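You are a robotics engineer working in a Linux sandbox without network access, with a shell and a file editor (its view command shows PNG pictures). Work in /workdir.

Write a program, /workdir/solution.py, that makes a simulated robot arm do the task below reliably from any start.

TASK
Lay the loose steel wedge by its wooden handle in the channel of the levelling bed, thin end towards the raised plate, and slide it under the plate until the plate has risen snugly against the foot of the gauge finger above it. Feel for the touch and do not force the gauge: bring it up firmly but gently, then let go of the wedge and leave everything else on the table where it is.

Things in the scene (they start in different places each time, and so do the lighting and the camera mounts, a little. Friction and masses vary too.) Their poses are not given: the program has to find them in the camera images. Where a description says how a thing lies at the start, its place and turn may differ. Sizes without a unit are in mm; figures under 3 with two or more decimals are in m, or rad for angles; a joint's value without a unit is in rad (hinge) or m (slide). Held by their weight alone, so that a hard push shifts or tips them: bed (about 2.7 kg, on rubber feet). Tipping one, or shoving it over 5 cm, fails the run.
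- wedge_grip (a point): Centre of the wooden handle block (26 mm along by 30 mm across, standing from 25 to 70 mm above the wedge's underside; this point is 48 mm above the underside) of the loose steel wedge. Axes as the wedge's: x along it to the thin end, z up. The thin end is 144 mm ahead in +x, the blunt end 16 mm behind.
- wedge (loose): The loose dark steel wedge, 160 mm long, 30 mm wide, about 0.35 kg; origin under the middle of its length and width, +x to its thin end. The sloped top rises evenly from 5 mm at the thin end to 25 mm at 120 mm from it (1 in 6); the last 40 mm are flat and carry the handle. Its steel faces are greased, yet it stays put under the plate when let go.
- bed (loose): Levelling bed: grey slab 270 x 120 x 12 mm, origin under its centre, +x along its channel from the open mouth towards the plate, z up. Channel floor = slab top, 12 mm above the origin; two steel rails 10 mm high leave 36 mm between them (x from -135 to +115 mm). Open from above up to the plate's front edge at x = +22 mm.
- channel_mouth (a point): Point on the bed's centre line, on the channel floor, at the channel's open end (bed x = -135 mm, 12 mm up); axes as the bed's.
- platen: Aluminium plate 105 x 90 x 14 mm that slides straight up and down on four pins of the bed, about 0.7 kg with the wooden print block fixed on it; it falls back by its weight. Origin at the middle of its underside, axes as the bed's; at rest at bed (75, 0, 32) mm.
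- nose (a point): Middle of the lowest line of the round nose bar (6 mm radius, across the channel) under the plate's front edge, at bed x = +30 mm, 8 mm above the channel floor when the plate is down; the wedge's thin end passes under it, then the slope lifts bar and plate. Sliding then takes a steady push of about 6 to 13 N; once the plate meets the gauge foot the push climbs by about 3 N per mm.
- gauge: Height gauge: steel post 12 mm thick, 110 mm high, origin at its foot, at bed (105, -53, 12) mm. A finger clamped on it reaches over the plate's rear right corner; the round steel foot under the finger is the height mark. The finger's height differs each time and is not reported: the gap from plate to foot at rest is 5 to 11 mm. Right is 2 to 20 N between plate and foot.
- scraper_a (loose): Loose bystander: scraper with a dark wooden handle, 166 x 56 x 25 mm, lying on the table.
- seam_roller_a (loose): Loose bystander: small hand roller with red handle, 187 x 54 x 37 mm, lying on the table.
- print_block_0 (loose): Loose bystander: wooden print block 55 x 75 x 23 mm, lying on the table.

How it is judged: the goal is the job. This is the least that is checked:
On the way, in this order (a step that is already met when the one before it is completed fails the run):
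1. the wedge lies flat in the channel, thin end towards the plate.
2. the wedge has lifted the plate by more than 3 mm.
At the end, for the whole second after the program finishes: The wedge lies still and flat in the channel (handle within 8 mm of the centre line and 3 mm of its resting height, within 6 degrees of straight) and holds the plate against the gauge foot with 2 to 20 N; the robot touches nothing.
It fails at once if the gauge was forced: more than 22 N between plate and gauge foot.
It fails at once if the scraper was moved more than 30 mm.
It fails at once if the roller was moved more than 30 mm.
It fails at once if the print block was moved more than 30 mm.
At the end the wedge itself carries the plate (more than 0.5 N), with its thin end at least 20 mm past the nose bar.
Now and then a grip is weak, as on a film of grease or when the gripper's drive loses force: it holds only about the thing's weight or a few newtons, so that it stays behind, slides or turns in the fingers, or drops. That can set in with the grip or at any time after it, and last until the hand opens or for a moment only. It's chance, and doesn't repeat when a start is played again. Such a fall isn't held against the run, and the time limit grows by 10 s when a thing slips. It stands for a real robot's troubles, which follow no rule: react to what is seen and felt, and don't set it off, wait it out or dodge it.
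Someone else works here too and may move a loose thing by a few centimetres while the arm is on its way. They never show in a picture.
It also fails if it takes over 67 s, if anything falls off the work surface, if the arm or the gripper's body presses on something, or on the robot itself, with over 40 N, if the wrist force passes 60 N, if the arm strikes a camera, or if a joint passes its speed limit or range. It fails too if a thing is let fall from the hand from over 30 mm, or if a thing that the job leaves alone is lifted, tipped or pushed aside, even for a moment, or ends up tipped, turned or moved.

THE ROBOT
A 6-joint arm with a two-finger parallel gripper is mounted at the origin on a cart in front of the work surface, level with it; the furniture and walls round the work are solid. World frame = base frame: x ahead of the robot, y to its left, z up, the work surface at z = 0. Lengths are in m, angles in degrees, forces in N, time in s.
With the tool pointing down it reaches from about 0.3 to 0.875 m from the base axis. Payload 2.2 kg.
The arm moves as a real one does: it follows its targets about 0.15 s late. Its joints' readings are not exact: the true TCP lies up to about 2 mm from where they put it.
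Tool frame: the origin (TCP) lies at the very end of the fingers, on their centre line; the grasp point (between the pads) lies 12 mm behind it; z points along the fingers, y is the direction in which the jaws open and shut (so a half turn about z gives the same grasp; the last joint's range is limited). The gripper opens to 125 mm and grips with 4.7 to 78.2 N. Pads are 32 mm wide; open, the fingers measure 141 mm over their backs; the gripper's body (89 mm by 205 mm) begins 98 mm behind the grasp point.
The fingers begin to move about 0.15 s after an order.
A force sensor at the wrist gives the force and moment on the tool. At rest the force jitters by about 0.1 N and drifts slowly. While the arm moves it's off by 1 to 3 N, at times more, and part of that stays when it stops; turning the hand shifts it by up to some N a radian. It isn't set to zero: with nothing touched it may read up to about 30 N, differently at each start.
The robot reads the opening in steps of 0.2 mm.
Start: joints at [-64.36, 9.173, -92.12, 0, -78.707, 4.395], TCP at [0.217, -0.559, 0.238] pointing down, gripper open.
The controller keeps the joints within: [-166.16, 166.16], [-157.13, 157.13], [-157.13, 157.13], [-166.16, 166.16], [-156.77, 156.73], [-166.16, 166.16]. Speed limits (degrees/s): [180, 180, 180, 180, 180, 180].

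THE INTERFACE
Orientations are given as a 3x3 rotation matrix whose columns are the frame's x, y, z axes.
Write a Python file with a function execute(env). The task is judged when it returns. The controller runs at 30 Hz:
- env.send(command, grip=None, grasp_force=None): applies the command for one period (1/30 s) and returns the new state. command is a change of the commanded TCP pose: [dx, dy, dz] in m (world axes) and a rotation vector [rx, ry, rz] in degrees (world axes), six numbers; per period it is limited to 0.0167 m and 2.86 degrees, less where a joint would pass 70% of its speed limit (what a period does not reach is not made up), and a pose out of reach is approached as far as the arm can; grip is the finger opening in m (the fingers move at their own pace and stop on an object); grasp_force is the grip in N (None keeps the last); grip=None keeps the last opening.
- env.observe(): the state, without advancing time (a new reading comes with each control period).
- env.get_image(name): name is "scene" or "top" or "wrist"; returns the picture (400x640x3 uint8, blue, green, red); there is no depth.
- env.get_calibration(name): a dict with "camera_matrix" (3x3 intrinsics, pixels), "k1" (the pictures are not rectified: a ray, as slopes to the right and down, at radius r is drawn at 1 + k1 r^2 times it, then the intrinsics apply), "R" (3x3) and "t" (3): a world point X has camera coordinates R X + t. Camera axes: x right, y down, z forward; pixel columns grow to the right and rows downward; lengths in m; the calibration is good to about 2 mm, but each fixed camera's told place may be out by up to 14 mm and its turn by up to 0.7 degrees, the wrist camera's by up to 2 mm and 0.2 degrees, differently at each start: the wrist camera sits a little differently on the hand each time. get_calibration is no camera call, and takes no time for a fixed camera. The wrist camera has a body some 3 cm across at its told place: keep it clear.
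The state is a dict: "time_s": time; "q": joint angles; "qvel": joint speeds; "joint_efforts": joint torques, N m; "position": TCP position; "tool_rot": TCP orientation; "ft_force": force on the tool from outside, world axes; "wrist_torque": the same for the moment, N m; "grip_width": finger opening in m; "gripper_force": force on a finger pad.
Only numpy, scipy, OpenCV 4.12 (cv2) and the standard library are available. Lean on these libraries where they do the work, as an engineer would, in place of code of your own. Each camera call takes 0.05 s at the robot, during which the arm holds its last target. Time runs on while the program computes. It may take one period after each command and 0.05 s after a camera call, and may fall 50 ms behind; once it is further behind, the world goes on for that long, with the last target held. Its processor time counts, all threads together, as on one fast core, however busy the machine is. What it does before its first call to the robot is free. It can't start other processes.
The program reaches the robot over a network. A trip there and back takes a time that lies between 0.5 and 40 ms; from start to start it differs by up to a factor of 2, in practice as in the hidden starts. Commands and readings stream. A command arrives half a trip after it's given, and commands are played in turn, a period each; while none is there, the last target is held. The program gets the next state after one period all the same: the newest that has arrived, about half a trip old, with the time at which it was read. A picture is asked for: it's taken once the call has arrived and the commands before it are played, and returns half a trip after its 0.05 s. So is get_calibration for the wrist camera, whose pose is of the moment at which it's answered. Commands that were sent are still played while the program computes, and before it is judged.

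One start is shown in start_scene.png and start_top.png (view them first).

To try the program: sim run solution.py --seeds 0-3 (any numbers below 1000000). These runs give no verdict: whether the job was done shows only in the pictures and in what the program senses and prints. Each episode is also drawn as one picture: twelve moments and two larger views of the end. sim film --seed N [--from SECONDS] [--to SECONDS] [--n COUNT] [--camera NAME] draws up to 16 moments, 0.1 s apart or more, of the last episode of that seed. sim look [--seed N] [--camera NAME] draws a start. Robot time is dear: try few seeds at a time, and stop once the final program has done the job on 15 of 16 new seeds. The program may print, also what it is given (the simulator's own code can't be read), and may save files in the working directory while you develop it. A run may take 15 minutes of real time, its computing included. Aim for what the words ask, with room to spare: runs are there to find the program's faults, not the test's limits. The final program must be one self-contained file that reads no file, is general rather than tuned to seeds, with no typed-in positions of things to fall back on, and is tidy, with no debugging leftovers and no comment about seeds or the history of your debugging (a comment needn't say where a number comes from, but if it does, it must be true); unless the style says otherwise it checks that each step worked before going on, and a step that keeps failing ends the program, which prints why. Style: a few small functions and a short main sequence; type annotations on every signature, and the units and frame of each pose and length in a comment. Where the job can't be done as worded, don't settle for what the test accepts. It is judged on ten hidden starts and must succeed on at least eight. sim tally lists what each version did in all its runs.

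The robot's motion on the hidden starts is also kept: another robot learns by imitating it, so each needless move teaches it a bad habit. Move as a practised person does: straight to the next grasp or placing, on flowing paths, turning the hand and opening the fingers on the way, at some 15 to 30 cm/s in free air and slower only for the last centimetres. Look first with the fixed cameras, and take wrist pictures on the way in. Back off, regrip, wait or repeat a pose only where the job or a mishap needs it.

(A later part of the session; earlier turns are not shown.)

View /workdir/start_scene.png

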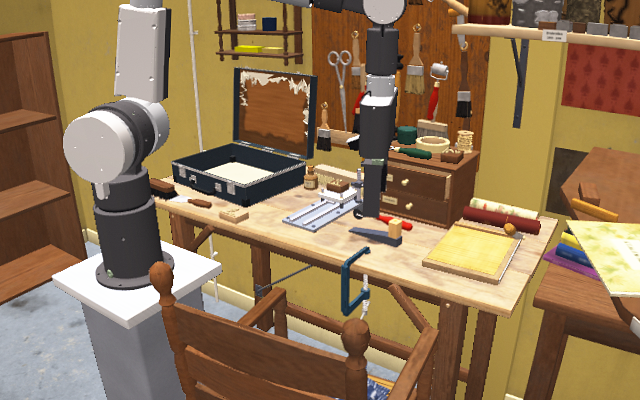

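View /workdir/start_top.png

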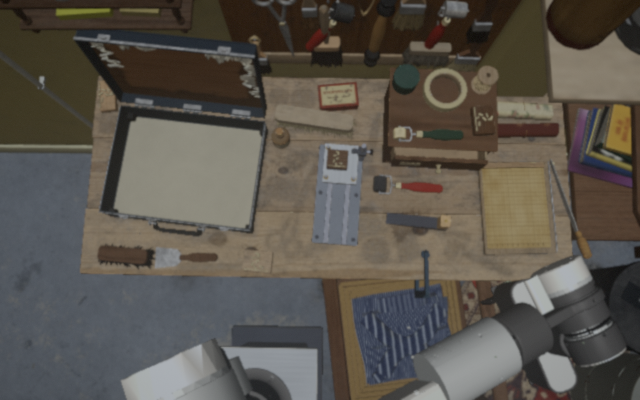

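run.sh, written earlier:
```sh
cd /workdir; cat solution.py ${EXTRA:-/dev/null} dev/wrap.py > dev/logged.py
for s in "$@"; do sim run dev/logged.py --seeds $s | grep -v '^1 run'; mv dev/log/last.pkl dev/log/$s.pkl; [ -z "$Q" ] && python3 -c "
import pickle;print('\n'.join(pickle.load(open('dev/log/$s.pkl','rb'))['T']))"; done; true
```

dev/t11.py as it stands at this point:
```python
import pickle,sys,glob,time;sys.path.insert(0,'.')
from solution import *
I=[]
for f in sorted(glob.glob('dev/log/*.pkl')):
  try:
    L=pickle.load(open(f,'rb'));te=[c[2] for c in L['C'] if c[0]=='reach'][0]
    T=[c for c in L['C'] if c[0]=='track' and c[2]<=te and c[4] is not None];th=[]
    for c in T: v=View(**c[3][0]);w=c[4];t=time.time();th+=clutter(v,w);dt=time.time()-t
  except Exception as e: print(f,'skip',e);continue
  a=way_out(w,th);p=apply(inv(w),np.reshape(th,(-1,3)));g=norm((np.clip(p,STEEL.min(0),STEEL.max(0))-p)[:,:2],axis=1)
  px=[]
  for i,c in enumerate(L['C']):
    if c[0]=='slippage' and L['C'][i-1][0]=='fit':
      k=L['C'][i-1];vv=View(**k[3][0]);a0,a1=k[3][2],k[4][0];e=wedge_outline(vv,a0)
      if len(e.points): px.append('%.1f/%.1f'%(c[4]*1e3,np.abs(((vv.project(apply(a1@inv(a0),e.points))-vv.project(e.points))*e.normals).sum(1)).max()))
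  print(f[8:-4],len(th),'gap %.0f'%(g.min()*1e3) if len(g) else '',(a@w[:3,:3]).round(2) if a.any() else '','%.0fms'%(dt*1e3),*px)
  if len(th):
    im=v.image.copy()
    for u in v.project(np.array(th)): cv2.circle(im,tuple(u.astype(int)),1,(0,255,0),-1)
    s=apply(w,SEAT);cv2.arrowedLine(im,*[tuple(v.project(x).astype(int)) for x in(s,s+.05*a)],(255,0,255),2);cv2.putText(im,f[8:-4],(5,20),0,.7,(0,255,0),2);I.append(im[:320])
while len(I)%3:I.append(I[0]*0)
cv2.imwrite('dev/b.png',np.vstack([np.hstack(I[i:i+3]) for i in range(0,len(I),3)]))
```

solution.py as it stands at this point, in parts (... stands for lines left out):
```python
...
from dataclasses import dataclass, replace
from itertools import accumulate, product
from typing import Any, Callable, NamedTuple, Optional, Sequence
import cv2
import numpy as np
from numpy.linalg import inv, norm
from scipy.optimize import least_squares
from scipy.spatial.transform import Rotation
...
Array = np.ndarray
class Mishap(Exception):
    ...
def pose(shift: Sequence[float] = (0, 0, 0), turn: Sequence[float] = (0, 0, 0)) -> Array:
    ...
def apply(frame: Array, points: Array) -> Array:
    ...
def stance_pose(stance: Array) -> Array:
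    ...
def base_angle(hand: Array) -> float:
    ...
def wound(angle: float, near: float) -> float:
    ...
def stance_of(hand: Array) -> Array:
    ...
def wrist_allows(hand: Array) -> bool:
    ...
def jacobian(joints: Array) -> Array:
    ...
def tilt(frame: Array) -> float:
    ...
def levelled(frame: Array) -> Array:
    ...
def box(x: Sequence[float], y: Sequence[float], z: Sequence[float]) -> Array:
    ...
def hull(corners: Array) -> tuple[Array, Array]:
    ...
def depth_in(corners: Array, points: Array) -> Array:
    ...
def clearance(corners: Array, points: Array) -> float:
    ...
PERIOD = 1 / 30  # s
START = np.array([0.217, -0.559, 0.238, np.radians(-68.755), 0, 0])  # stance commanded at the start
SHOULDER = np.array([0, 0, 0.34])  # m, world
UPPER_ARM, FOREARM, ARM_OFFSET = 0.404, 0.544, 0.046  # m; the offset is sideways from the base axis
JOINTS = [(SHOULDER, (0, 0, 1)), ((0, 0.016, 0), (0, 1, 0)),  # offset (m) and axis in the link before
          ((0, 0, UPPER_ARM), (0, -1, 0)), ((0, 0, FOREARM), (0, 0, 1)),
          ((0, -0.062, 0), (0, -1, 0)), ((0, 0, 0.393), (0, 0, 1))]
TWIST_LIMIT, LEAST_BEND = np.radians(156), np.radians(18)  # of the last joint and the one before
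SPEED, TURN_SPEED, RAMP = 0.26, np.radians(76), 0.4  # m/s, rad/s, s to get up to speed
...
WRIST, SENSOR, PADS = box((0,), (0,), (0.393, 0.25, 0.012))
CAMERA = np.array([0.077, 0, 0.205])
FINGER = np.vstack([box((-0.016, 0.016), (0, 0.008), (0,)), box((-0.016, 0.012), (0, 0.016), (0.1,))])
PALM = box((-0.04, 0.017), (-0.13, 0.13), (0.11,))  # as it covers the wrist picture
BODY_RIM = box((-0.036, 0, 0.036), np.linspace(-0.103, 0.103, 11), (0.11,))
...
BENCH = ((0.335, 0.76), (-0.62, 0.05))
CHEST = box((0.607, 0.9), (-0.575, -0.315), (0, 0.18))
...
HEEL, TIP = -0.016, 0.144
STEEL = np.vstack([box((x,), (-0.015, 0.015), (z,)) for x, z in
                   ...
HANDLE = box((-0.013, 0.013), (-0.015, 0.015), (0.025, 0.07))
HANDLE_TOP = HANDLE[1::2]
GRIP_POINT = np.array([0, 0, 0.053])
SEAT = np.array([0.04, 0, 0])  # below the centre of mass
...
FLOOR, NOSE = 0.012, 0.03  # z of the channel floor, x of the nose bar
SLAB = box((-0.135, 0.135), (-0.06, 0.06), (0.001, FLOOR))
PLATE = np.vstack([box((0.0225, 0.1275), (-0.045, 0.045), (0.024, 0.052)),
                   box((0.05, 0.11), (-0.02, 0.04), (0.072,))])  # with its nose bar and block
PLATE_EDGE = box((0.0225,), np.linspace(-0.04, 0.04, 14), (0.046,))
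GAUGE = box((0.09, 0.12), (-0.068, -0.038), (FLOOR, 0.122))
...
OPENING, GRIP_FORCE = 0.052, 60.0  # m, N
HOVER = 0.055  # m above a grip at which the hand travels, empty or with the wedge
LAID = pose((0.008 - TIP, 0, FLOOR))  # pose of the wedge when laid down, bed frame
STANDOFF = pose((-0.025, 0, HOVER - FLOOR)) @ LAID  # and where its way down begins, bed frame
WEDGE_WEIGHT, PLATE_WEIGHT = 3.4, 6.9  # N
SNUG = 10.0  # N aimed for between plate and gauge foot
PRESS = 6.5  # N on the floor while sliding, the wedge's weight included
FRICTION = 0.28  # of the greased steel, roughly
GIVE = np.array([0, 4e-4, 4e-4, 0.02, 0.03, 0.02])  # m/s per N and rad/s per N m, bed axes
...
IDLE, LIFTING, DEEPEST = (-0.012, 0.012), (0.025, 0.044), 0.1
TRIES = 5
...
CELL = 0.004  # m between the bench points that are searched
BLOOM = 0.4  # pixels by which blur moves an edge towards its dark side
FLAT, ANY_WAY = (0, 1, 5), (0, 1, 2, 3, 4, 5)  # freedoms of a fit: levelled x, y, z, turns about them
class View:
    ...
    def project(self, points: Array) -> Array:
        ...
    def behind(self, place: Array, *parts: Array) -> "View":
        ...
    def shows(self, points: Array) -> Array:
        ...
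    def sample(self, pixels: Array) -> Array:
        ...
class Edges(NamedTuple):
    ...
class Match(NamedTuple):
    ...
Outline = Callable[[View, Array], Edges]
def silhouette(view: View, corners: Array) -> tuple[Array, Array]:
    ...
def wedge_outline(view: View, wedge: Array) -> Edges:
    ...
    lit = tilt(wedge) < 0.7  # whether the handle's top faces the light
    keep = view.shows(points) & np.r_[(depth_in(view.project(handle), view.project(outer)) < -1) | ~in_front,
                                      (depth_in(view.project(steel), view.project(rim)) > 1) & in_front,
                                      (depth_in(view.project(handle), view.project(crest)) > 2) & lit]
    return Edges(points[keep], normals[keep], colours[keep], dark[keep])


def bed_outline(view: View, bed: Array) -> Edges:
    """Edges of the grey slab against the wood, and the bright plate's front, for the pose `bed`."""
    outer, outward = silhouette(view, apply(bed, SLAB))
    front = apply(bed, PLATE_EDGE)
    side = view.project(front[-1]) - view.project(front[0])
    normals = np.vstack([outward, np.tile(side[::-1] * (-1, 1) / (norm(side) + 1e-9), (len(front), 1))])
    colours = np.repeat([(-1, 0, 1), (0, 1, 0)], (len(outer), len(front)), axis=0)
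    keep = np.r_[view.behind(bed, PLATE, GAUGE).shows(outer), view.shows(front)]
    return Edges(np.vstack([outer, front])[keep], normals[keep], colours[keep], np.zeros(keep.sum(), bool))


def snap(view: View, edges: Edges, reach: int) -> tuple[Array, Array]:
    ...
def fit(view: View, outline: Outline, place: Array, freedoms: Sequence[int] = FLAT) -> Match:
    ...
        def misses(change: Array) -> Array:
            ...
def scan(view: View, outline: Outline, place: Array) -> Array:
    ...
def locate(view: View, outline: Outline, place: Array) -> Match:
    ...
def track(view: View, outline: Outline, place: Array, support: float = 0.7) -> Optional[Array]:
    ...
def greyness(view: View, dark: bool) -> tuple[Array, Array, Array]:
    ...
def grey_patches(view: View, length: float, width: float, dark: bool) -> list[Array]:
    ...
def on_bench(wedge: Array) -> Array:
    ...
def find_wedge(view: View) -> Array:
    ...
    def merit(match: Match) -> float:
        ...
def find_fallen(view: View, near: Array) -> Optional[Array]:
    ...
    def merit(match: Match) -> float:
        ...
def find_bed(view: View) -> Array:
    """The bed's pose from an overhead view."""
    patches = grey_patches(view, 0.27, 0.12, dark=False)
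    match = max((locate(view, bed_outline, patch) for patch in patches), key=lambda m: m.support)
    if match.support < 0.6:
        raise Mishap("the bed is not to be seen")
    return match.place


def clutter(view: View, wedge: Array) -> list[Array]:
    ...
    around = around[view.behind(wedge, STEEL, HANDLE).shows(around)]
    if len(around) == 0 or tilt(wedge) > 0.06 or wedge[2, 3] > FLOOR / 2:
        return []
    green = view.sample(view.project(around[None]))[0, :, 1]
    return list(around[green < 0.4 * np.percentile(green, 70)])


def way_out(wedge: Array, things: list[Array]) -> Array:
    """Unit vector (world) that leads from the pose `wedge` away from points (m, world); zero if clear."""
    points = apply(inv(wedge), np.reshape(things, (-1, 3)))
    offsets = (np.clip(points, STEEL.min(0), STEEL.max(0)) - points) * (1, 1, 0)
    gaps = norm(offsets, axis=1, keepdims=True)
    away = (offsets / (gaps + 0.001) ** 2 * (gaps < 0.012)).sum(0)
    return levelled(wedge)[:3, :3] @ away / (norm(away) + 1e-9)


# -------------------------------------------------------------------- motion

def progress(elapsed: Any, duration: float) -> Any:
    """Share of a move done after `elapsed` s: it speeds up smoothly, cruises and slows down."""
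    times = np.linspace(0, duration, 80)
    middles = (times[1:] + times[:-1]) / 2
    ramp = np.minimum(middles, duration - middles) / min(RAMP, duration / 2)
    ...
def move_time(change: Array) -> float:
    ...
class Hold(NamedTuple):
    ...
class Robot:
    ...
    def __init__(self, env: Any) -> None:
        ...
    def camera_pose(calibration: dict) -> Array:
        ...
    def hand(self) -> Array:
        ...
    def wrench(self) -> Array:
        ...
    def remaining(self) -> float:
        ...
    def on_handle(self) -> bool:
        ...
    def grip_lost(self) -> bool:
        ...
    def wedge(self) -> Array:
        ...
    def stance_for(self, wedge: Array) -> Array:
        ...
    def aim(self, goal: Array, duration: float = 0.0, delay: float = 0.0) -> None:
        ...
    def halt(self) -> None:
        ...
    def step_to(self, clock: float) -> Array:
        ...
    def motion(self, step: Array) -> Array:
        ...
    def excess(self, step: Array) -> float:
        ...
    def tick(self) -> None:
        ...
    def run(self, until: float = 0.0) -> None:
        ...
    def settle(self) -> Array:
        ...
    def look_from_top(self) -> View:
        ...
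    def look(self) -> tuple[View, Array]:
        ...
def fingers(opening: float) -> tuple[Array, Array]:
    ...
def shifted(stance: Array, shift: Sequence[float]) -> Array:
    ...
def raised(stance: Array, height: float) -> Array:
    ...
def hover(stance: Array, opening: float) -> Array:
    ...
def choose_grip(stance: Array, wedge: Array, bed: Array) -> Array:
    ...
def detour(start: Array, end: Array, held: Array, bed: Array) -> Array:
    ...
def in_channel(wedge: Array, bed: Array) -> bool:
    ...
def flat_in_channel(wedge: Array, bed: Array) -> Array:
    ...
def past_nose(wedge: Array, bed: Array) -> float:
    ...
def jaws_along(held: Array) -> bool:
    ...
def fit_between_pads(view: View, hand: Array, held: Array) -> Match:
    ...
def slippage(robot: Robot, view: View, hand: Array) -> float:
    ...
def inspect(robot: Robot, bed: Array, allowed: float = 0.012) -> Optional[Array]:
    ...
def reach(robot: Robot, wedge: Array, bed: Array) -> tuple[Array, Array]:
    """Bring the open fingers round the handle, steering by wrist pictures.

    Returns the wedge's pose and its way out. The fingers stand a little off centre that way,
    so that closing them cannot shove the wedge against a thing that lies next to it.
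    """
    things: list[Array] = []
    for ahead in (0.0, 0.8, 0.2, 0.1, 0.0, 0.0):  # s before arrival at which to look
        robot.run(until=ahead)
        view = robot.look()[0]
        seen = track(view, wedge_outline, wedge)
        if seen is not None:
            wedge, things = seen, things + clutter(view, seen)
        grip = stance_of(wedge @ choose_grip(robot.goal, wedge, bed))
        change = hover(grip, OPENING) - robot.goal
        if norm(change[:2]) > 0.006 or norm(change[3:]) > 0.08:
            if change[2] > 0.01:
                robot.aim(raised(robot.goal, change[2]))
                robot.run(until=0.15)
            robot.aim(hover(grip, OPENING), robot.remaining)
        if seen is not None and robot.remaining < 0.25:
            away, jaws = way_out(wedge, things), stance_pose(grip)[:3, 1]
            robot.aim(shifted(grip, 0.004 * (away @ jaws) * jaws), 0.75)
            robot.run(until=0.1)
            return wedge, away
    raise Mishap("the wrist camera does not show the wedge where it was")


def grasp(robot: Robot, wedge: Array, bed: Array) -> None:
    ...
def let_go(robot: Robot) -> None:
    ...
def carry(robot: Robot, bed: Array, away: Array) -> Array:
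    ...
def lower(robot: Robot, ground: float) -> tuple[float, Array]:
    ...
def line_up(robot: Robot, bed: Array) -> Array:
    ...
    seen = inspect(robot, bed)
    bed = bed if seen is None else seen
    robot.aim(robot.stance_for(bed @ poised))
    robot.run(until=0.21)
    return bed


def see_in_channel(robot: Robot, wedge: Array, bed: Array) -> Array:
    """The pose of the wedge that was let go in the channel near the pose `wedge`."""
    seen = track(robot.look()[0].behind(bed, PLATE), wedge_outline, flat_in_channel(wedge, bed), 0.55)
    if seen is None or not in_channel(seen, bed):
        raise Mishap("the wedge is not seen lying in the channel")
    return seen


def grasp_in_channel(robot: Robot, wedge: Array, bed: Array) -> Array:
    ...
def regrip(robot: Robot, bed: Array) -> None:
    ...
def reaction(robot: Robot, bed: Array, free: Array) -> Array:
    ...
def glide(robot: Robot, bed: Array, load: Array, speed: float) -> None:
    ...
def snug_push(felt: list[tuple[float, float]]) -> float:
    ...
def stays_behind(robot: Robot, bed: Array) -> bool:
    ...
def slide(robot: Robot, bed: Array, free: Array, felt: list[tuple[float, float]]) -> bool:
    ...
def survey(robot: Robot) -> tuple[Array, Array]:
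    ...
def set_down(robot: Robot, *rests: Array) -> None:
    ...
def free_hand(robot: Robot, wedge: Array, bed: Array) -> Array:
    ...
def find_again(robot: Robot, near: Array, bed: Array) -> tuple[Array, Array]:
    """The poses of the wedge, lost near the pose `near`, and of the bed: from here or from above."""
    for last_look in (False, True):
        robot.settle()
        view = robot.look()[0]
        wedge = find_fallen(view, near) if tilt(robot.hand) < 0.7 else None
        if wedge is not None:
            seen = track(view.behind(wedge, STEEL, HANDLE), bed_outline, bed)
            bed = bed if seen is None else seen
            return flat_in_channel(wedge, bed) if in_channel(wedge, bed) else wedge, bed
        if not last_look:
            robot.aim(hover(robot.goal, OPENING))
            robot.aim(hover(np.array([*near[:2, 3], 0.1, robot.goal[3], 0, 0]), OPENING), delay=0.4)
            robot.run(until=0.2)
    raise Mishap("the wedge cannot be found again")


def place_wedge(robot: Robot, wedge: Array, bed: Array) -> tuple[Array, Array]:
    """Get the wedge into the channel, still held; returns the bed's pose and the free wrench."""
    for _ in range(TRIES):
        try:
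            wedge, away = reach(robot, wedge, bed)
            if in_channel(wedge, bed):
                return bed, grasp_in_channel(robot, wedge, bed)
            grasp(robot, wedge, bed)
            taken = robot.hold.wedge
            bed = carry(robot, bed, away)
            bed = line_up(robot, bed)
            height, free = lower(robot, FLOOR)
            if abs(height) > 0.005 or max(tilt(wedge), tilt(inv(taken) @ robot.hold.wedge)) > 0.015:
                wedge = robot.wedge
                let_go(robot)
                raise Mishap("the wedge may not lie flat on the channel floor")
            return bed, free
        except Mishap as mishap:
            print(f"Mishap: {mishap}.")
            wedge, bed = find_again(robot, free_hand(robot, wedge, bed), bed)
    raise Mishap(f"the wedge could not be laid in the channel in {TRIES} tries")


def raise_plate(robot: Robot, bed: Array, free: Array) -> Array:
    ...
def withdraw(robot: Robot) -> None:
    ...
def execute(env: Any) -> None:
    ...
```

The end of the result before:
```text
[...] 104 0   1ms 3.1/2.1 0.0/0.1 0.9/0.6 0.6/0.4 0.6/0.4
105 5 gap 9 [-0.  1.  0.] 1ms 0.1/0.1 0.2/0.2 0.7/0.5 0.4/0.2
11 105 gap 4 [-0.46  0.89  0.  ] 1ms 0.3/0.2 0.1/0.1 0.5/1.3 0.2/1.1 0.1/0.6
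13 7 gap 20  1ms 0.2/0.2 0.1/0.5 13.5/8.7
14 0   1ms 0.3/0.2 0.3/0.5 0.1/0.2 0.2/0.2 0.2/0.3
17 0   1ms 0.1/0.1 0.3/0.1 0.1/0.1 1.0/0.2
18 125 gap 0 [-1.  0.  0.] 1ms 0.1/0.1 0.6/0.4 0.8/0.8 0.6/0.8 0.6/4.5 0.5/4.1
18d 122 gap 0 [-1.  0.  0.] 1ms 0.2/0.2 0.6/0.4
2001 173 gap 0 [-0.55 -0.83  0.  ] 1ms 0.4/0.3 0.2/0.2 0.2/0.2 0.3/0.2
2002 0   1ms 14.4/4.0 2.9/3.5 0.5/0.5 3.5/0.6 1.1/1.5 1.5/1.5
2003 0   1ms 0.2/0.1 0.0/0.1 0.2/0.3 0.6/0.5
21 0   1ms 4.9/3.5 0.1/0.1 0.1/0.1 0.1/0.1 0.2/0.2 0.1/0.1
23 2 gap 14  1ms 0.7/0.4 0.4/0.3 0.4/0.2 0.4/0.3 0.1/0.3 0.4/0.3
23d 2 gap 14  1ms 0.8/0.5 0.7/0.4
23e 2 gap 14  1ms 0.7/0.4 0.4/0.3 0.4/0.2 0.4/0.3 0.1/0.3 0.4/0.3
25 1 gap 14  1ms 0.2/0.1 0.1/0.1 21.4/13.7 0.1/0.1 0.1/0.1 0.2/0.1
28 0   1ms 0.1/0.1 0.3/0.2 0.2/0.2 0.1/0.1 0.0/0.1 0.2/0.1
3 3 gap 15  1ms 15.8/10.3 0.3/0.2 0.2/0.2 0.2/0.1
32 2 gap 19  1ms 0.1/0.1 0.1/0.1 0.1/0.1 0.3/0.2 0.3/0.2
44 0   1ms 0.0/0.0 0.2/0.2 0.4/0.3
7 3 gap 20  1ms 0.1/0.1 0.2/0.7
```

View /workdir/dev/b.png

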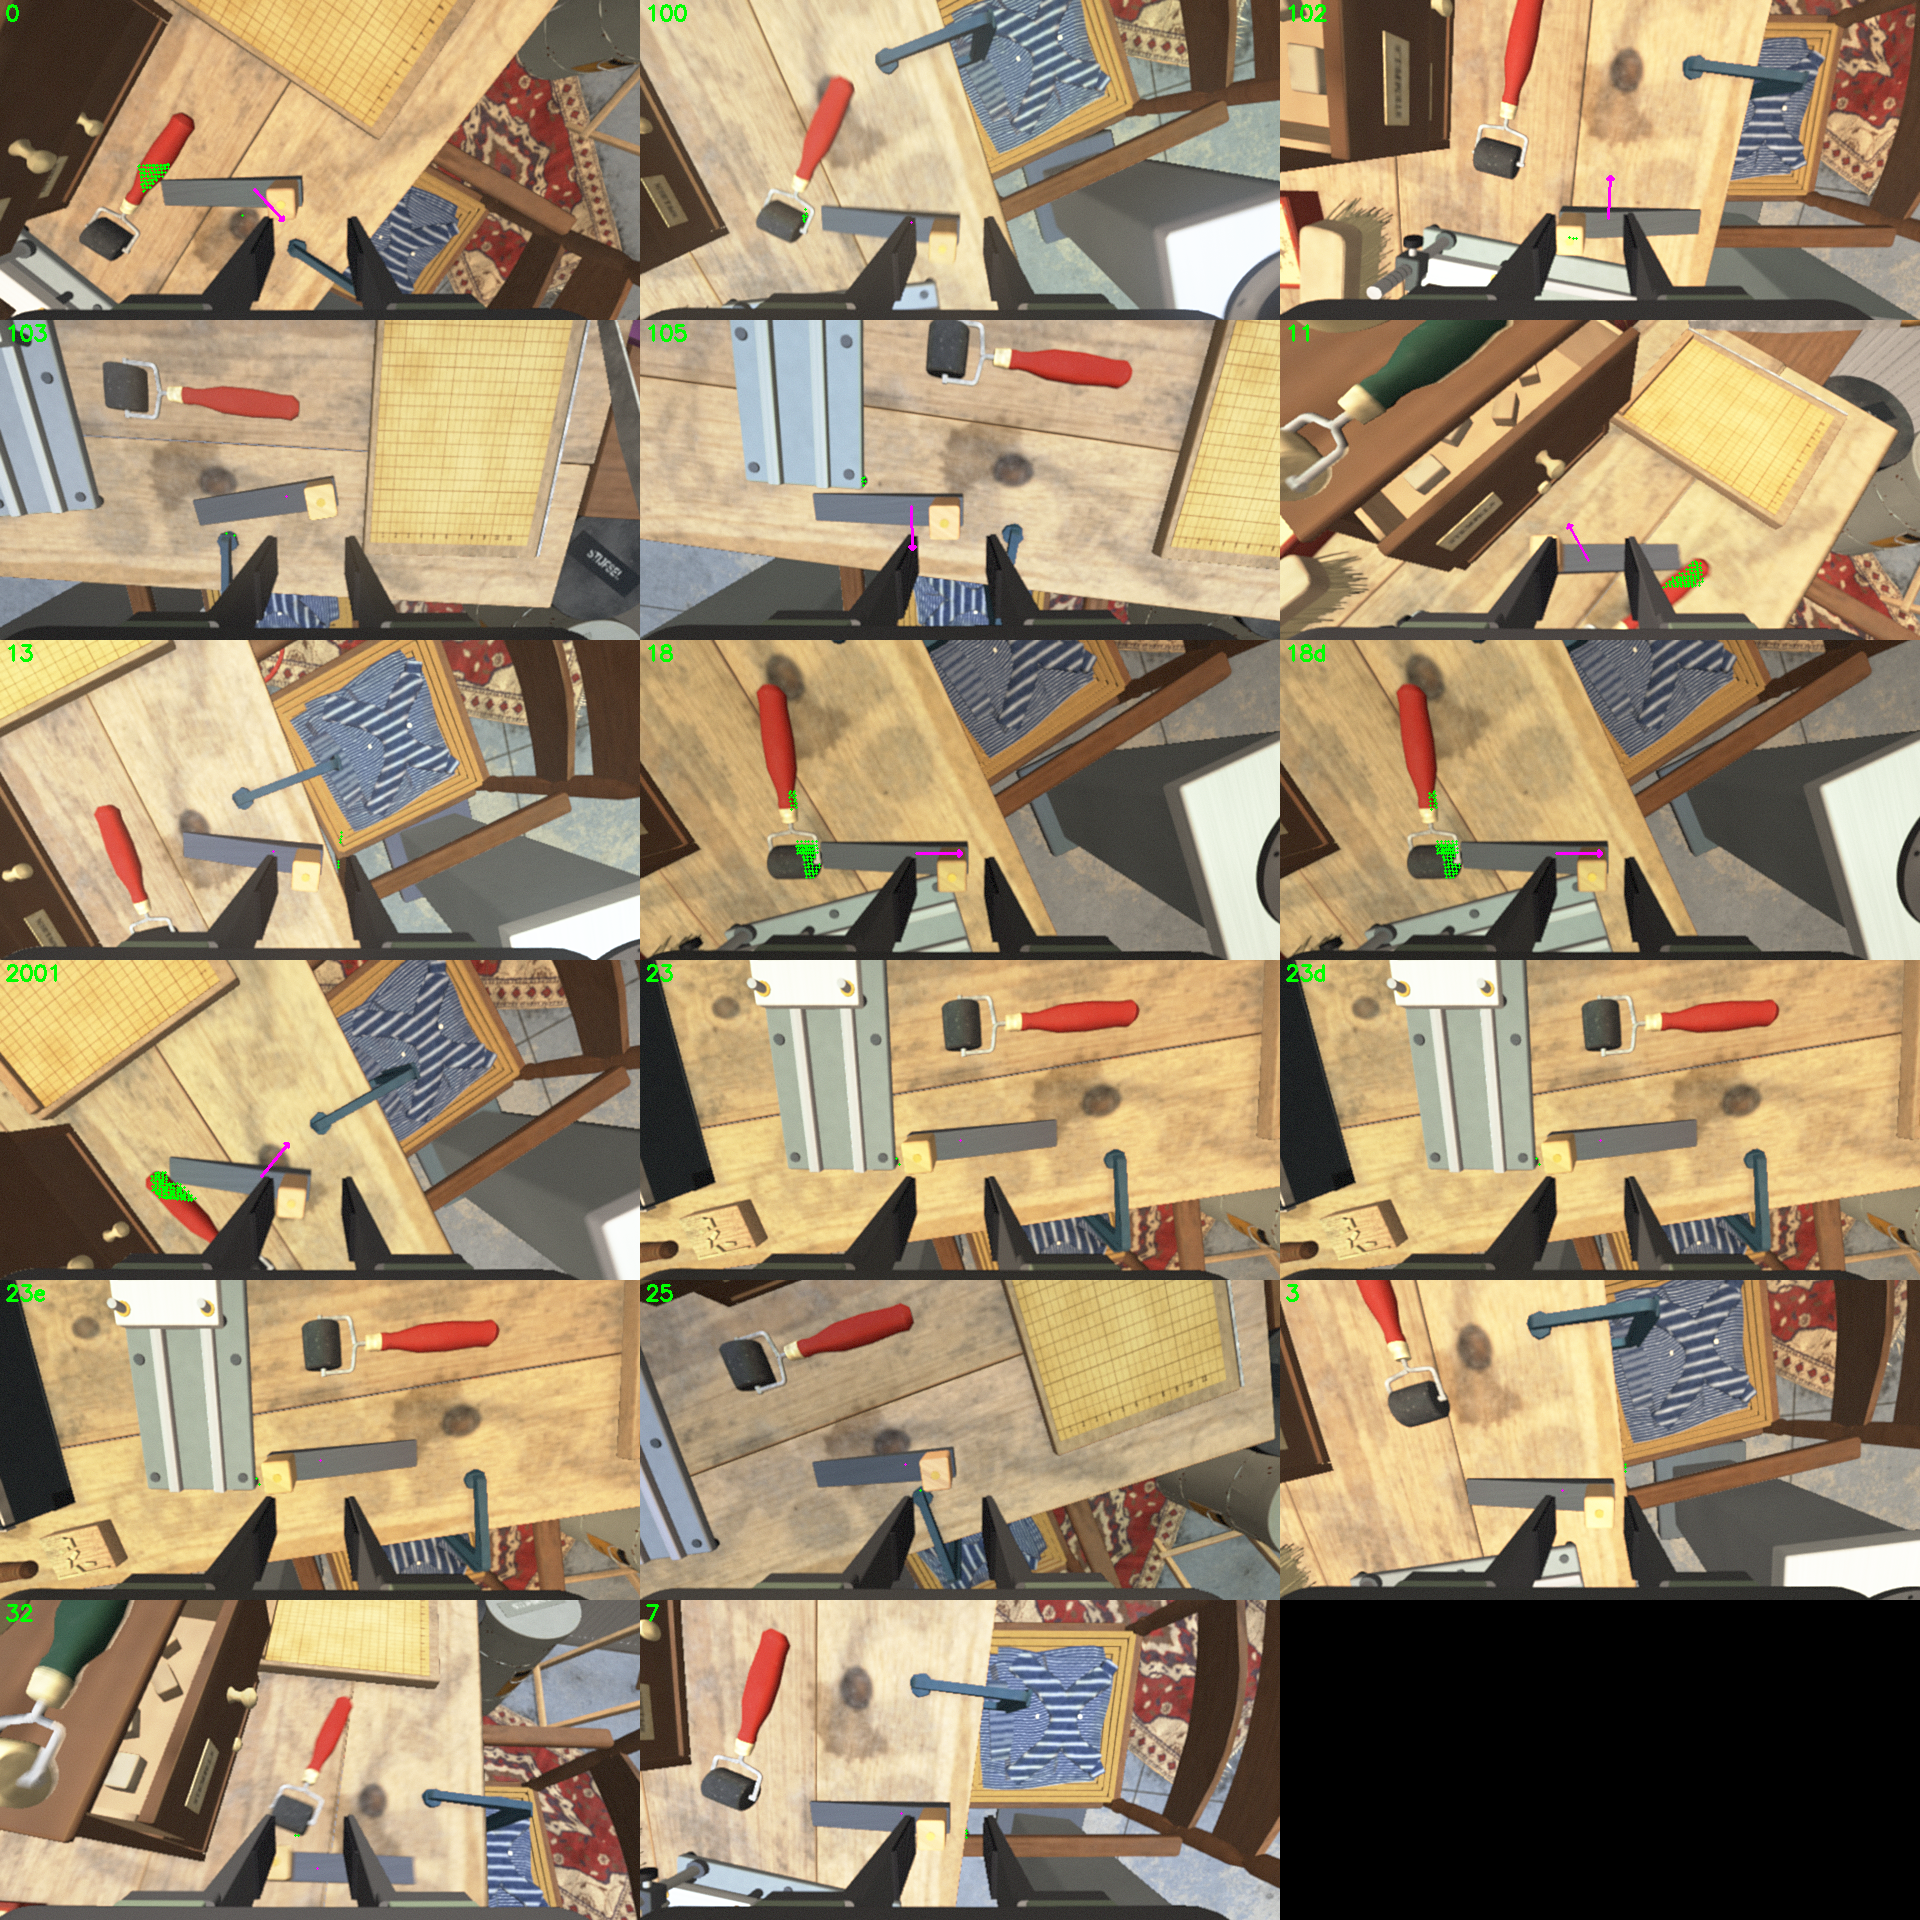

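```bash
cd /workdir && python3 - <<'E'
s=open('solution.py').read()
def rep(a,b):
    global s
    assert s.count(a)==1,a
    s=s.replace(a,b)
i=s.index('def way_out');j=s.index('# -------------------------------------------------------------------- motion')
s=s[:i]+'''def way_out(wedge: Array, things: list[Array], bed: Array) -> Array:
    """Unit vector (world) from close `things` (points, m, world) to the wedge at the pose `wedge`.

    It is zero if nothing is close, or if the chest or the bed leaves no room that way.
    """
    points = apply(inv(wedge), np.reshape(things, (-1, 3)))
    offsets = np.clip(points, STEEL.min(0), STEEL.max(0)) - points
    offsets = offsets[norm(offsets, axis=1) < 0.012]
    away = wedge[:3, :3] @ (offsets / (norm(offsets, axis=1, keepdims=True) + 0.001) ** 2).sum(0)
    away /= norm(away) + 1e-9
    moved = apply(wedge, STEEL) + 0.02 * away
    room = min(min(clearance(thing, moved), clearance(moved, thing)) for thing in (CHEST, apply(bed, SLAB)))
    return away if len(offsets) > 5 and room > 0 else np.zeros(3)


'''+s[j:]
rep('way_out(wedge, things), ','way_out(wedge, things, bed), ')
rep('''    seen = track(robot.look()[0].behind(bed, PLATE), wedge_outline, flat_in_channel(wedge, bed), 0.55)
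    if seen is None or not in_channel(seen, bed):
''','''    view = robot.look()[0]
    seen = track(view.behind(bed, PLATE), wedge_outline, flat_in_channel(wedge, bed), support=0.55)
    if seen is None or not in_channel(seen, bed_in(view, seen, bed)):
''')
rep('''def see_in_channel(''','''def bed_in(view: View, wedge: Array, bed: Array) -> Array:
    """The bed's pose in a view that shows the wedge at the pose `wedge`; `bed` if it does not show."""
    seen = track(view.behind(wedge, STEEL, HANDLE), bed_outline, bed)
    return bed if seen is None else seen


def see_in_channel(''')
rep('''            seen = track(view.behind(wedge, STEEL, HANDLE), bed_outline, bed)
            bed = bed if seen is None else seen
''','''            bed = bed_in(view, wedge, bed)
''')
rep('''            wedge, away = reach(robot, wedge, bed)
            if in_channel(wedge, bed):
''','''            laid = in_channel(wedge, bed)
            wedge, away = reach(robot, wedge, bed)
            if laid:
''')
open('solution.py','w').write(s)
E
sed -i 's/way_out(w,th)/way_out(w,th,[c[4] for c in L["C"] if c[0]=="find_bed"][0])/' dev/t11.py; python3 dev/t11.py | grep '\['; awk 'length>110' solution.py
python3 - <<'E'
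import pickle,sys,glob;sys.path.insert(0,'/workdir')
from solution import *
for n in (100,101,102,103,104,2001,2002,2003):
  L=pickle.load(open(f'/workdir/dev/log/{n}.pkl','rb'));c=[c for c in L['C'] if c[0]=='track'][-1]
  bed=[c[4] for c in L['C'] if c[0]=='track' and c[3][1]=='bed_outline' and c[4] is not None][-1]
  v=View(**c[3][0]);v.covers=v.covers[:-1]
  class R: look=lambda:(v,None)
  w=see_in_channel(R,c[3][2],bed);b=bed_in(v,w,bed);print(n,b is not bed,(apply(inv(b)@w,box((HEEL,TIP),(0,),(0,)))[:,1]*1e3).round(1))
E
Q=1 bash dev/run.sh 2001 18; sim tally | tail -2
```

```text
0 123 gap 1 [-0.64  0.77  0.  ] 1ms
18 125 gap 0 [-1.  0.  0.] 2ms 0.1/0.1 0.6/0.4 0.8/0.8 0.6/0.8 0.6/4.5 0.5/4.1
18d 122 gap 0 [-1.  0.  0.] 1ms 0.2/0.2 0.6/0.4
2001 173 gap 0 [-0.55 -0.83  0.  ] 1ms 0.4/0.3 0.2/0.2 0.2/0.2 0.3/0.2
100 True [-1.1 -2.4]
101 True [0.5 1.3]
102 True [-1.2 -1.5]
103 True [1.4 1.9]
104 True [ 0.8 -1.1]
2001 True [1.  1.1]
2002 True [-0.6  0.4]
2003 True [-0.8 -3.2]
seed 2001: ran (17.44 s, 0.17 s of it while the program computed)
  peaks (forces smoothed over 0.04 s; joint_speed as a share of its limit): {'wrist_N': 16.37, 'joint_speed': 0.38}
  printed:
    idle 1.6 lift 6.8 target 14.4 past 79.6 [-15.01  -1.12   7.5    0.1   -0.19  -0.03] (2.4 1.8 -42.3 | 90.3 0.0 0.0) (-34.4 1.1 12.2 | -0.3 -0.1 -0.1)
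    Done: the plate is snug, with the thin end 78 mm past the nose bar.
seed 2001 drawn, picture: /workdir/pics/film_57_2001.png
seed 18: ran (14.89 s, 0.18 s of it while the program computed)
  peaks (forces smoothed over 0.04 s; joint_speed as a share of its limit): {'wrist_N': 13.26, 'joint_speed': 0.34}; upsets: ['wedge was moved 35 mm at 1.5 s']
  printed:
    idle 1.1 lift 5.3 target 11.3 past 55.6 [-11.79   0.12   8.35   0.05  -0.12   0.  ] (1.4 0.4 -42.3 | 89.8 0.1 -0.0) (-58.4 -0.5 12.5 | -0.2 -0.1 -0.0)
    Done: the plate is snug, with the thin end 54 mm past the nose bar.
seed 18 drawn, picture: /workdir/pics/film_58_18.png
version 27, dev/logged.py: 2 runs, on seeds 18,2001; peak wrist force 16 N, highest fall 0 mm, largest shift of a thing to be left alone 9 mm
The program as it stands hasn't run.
```

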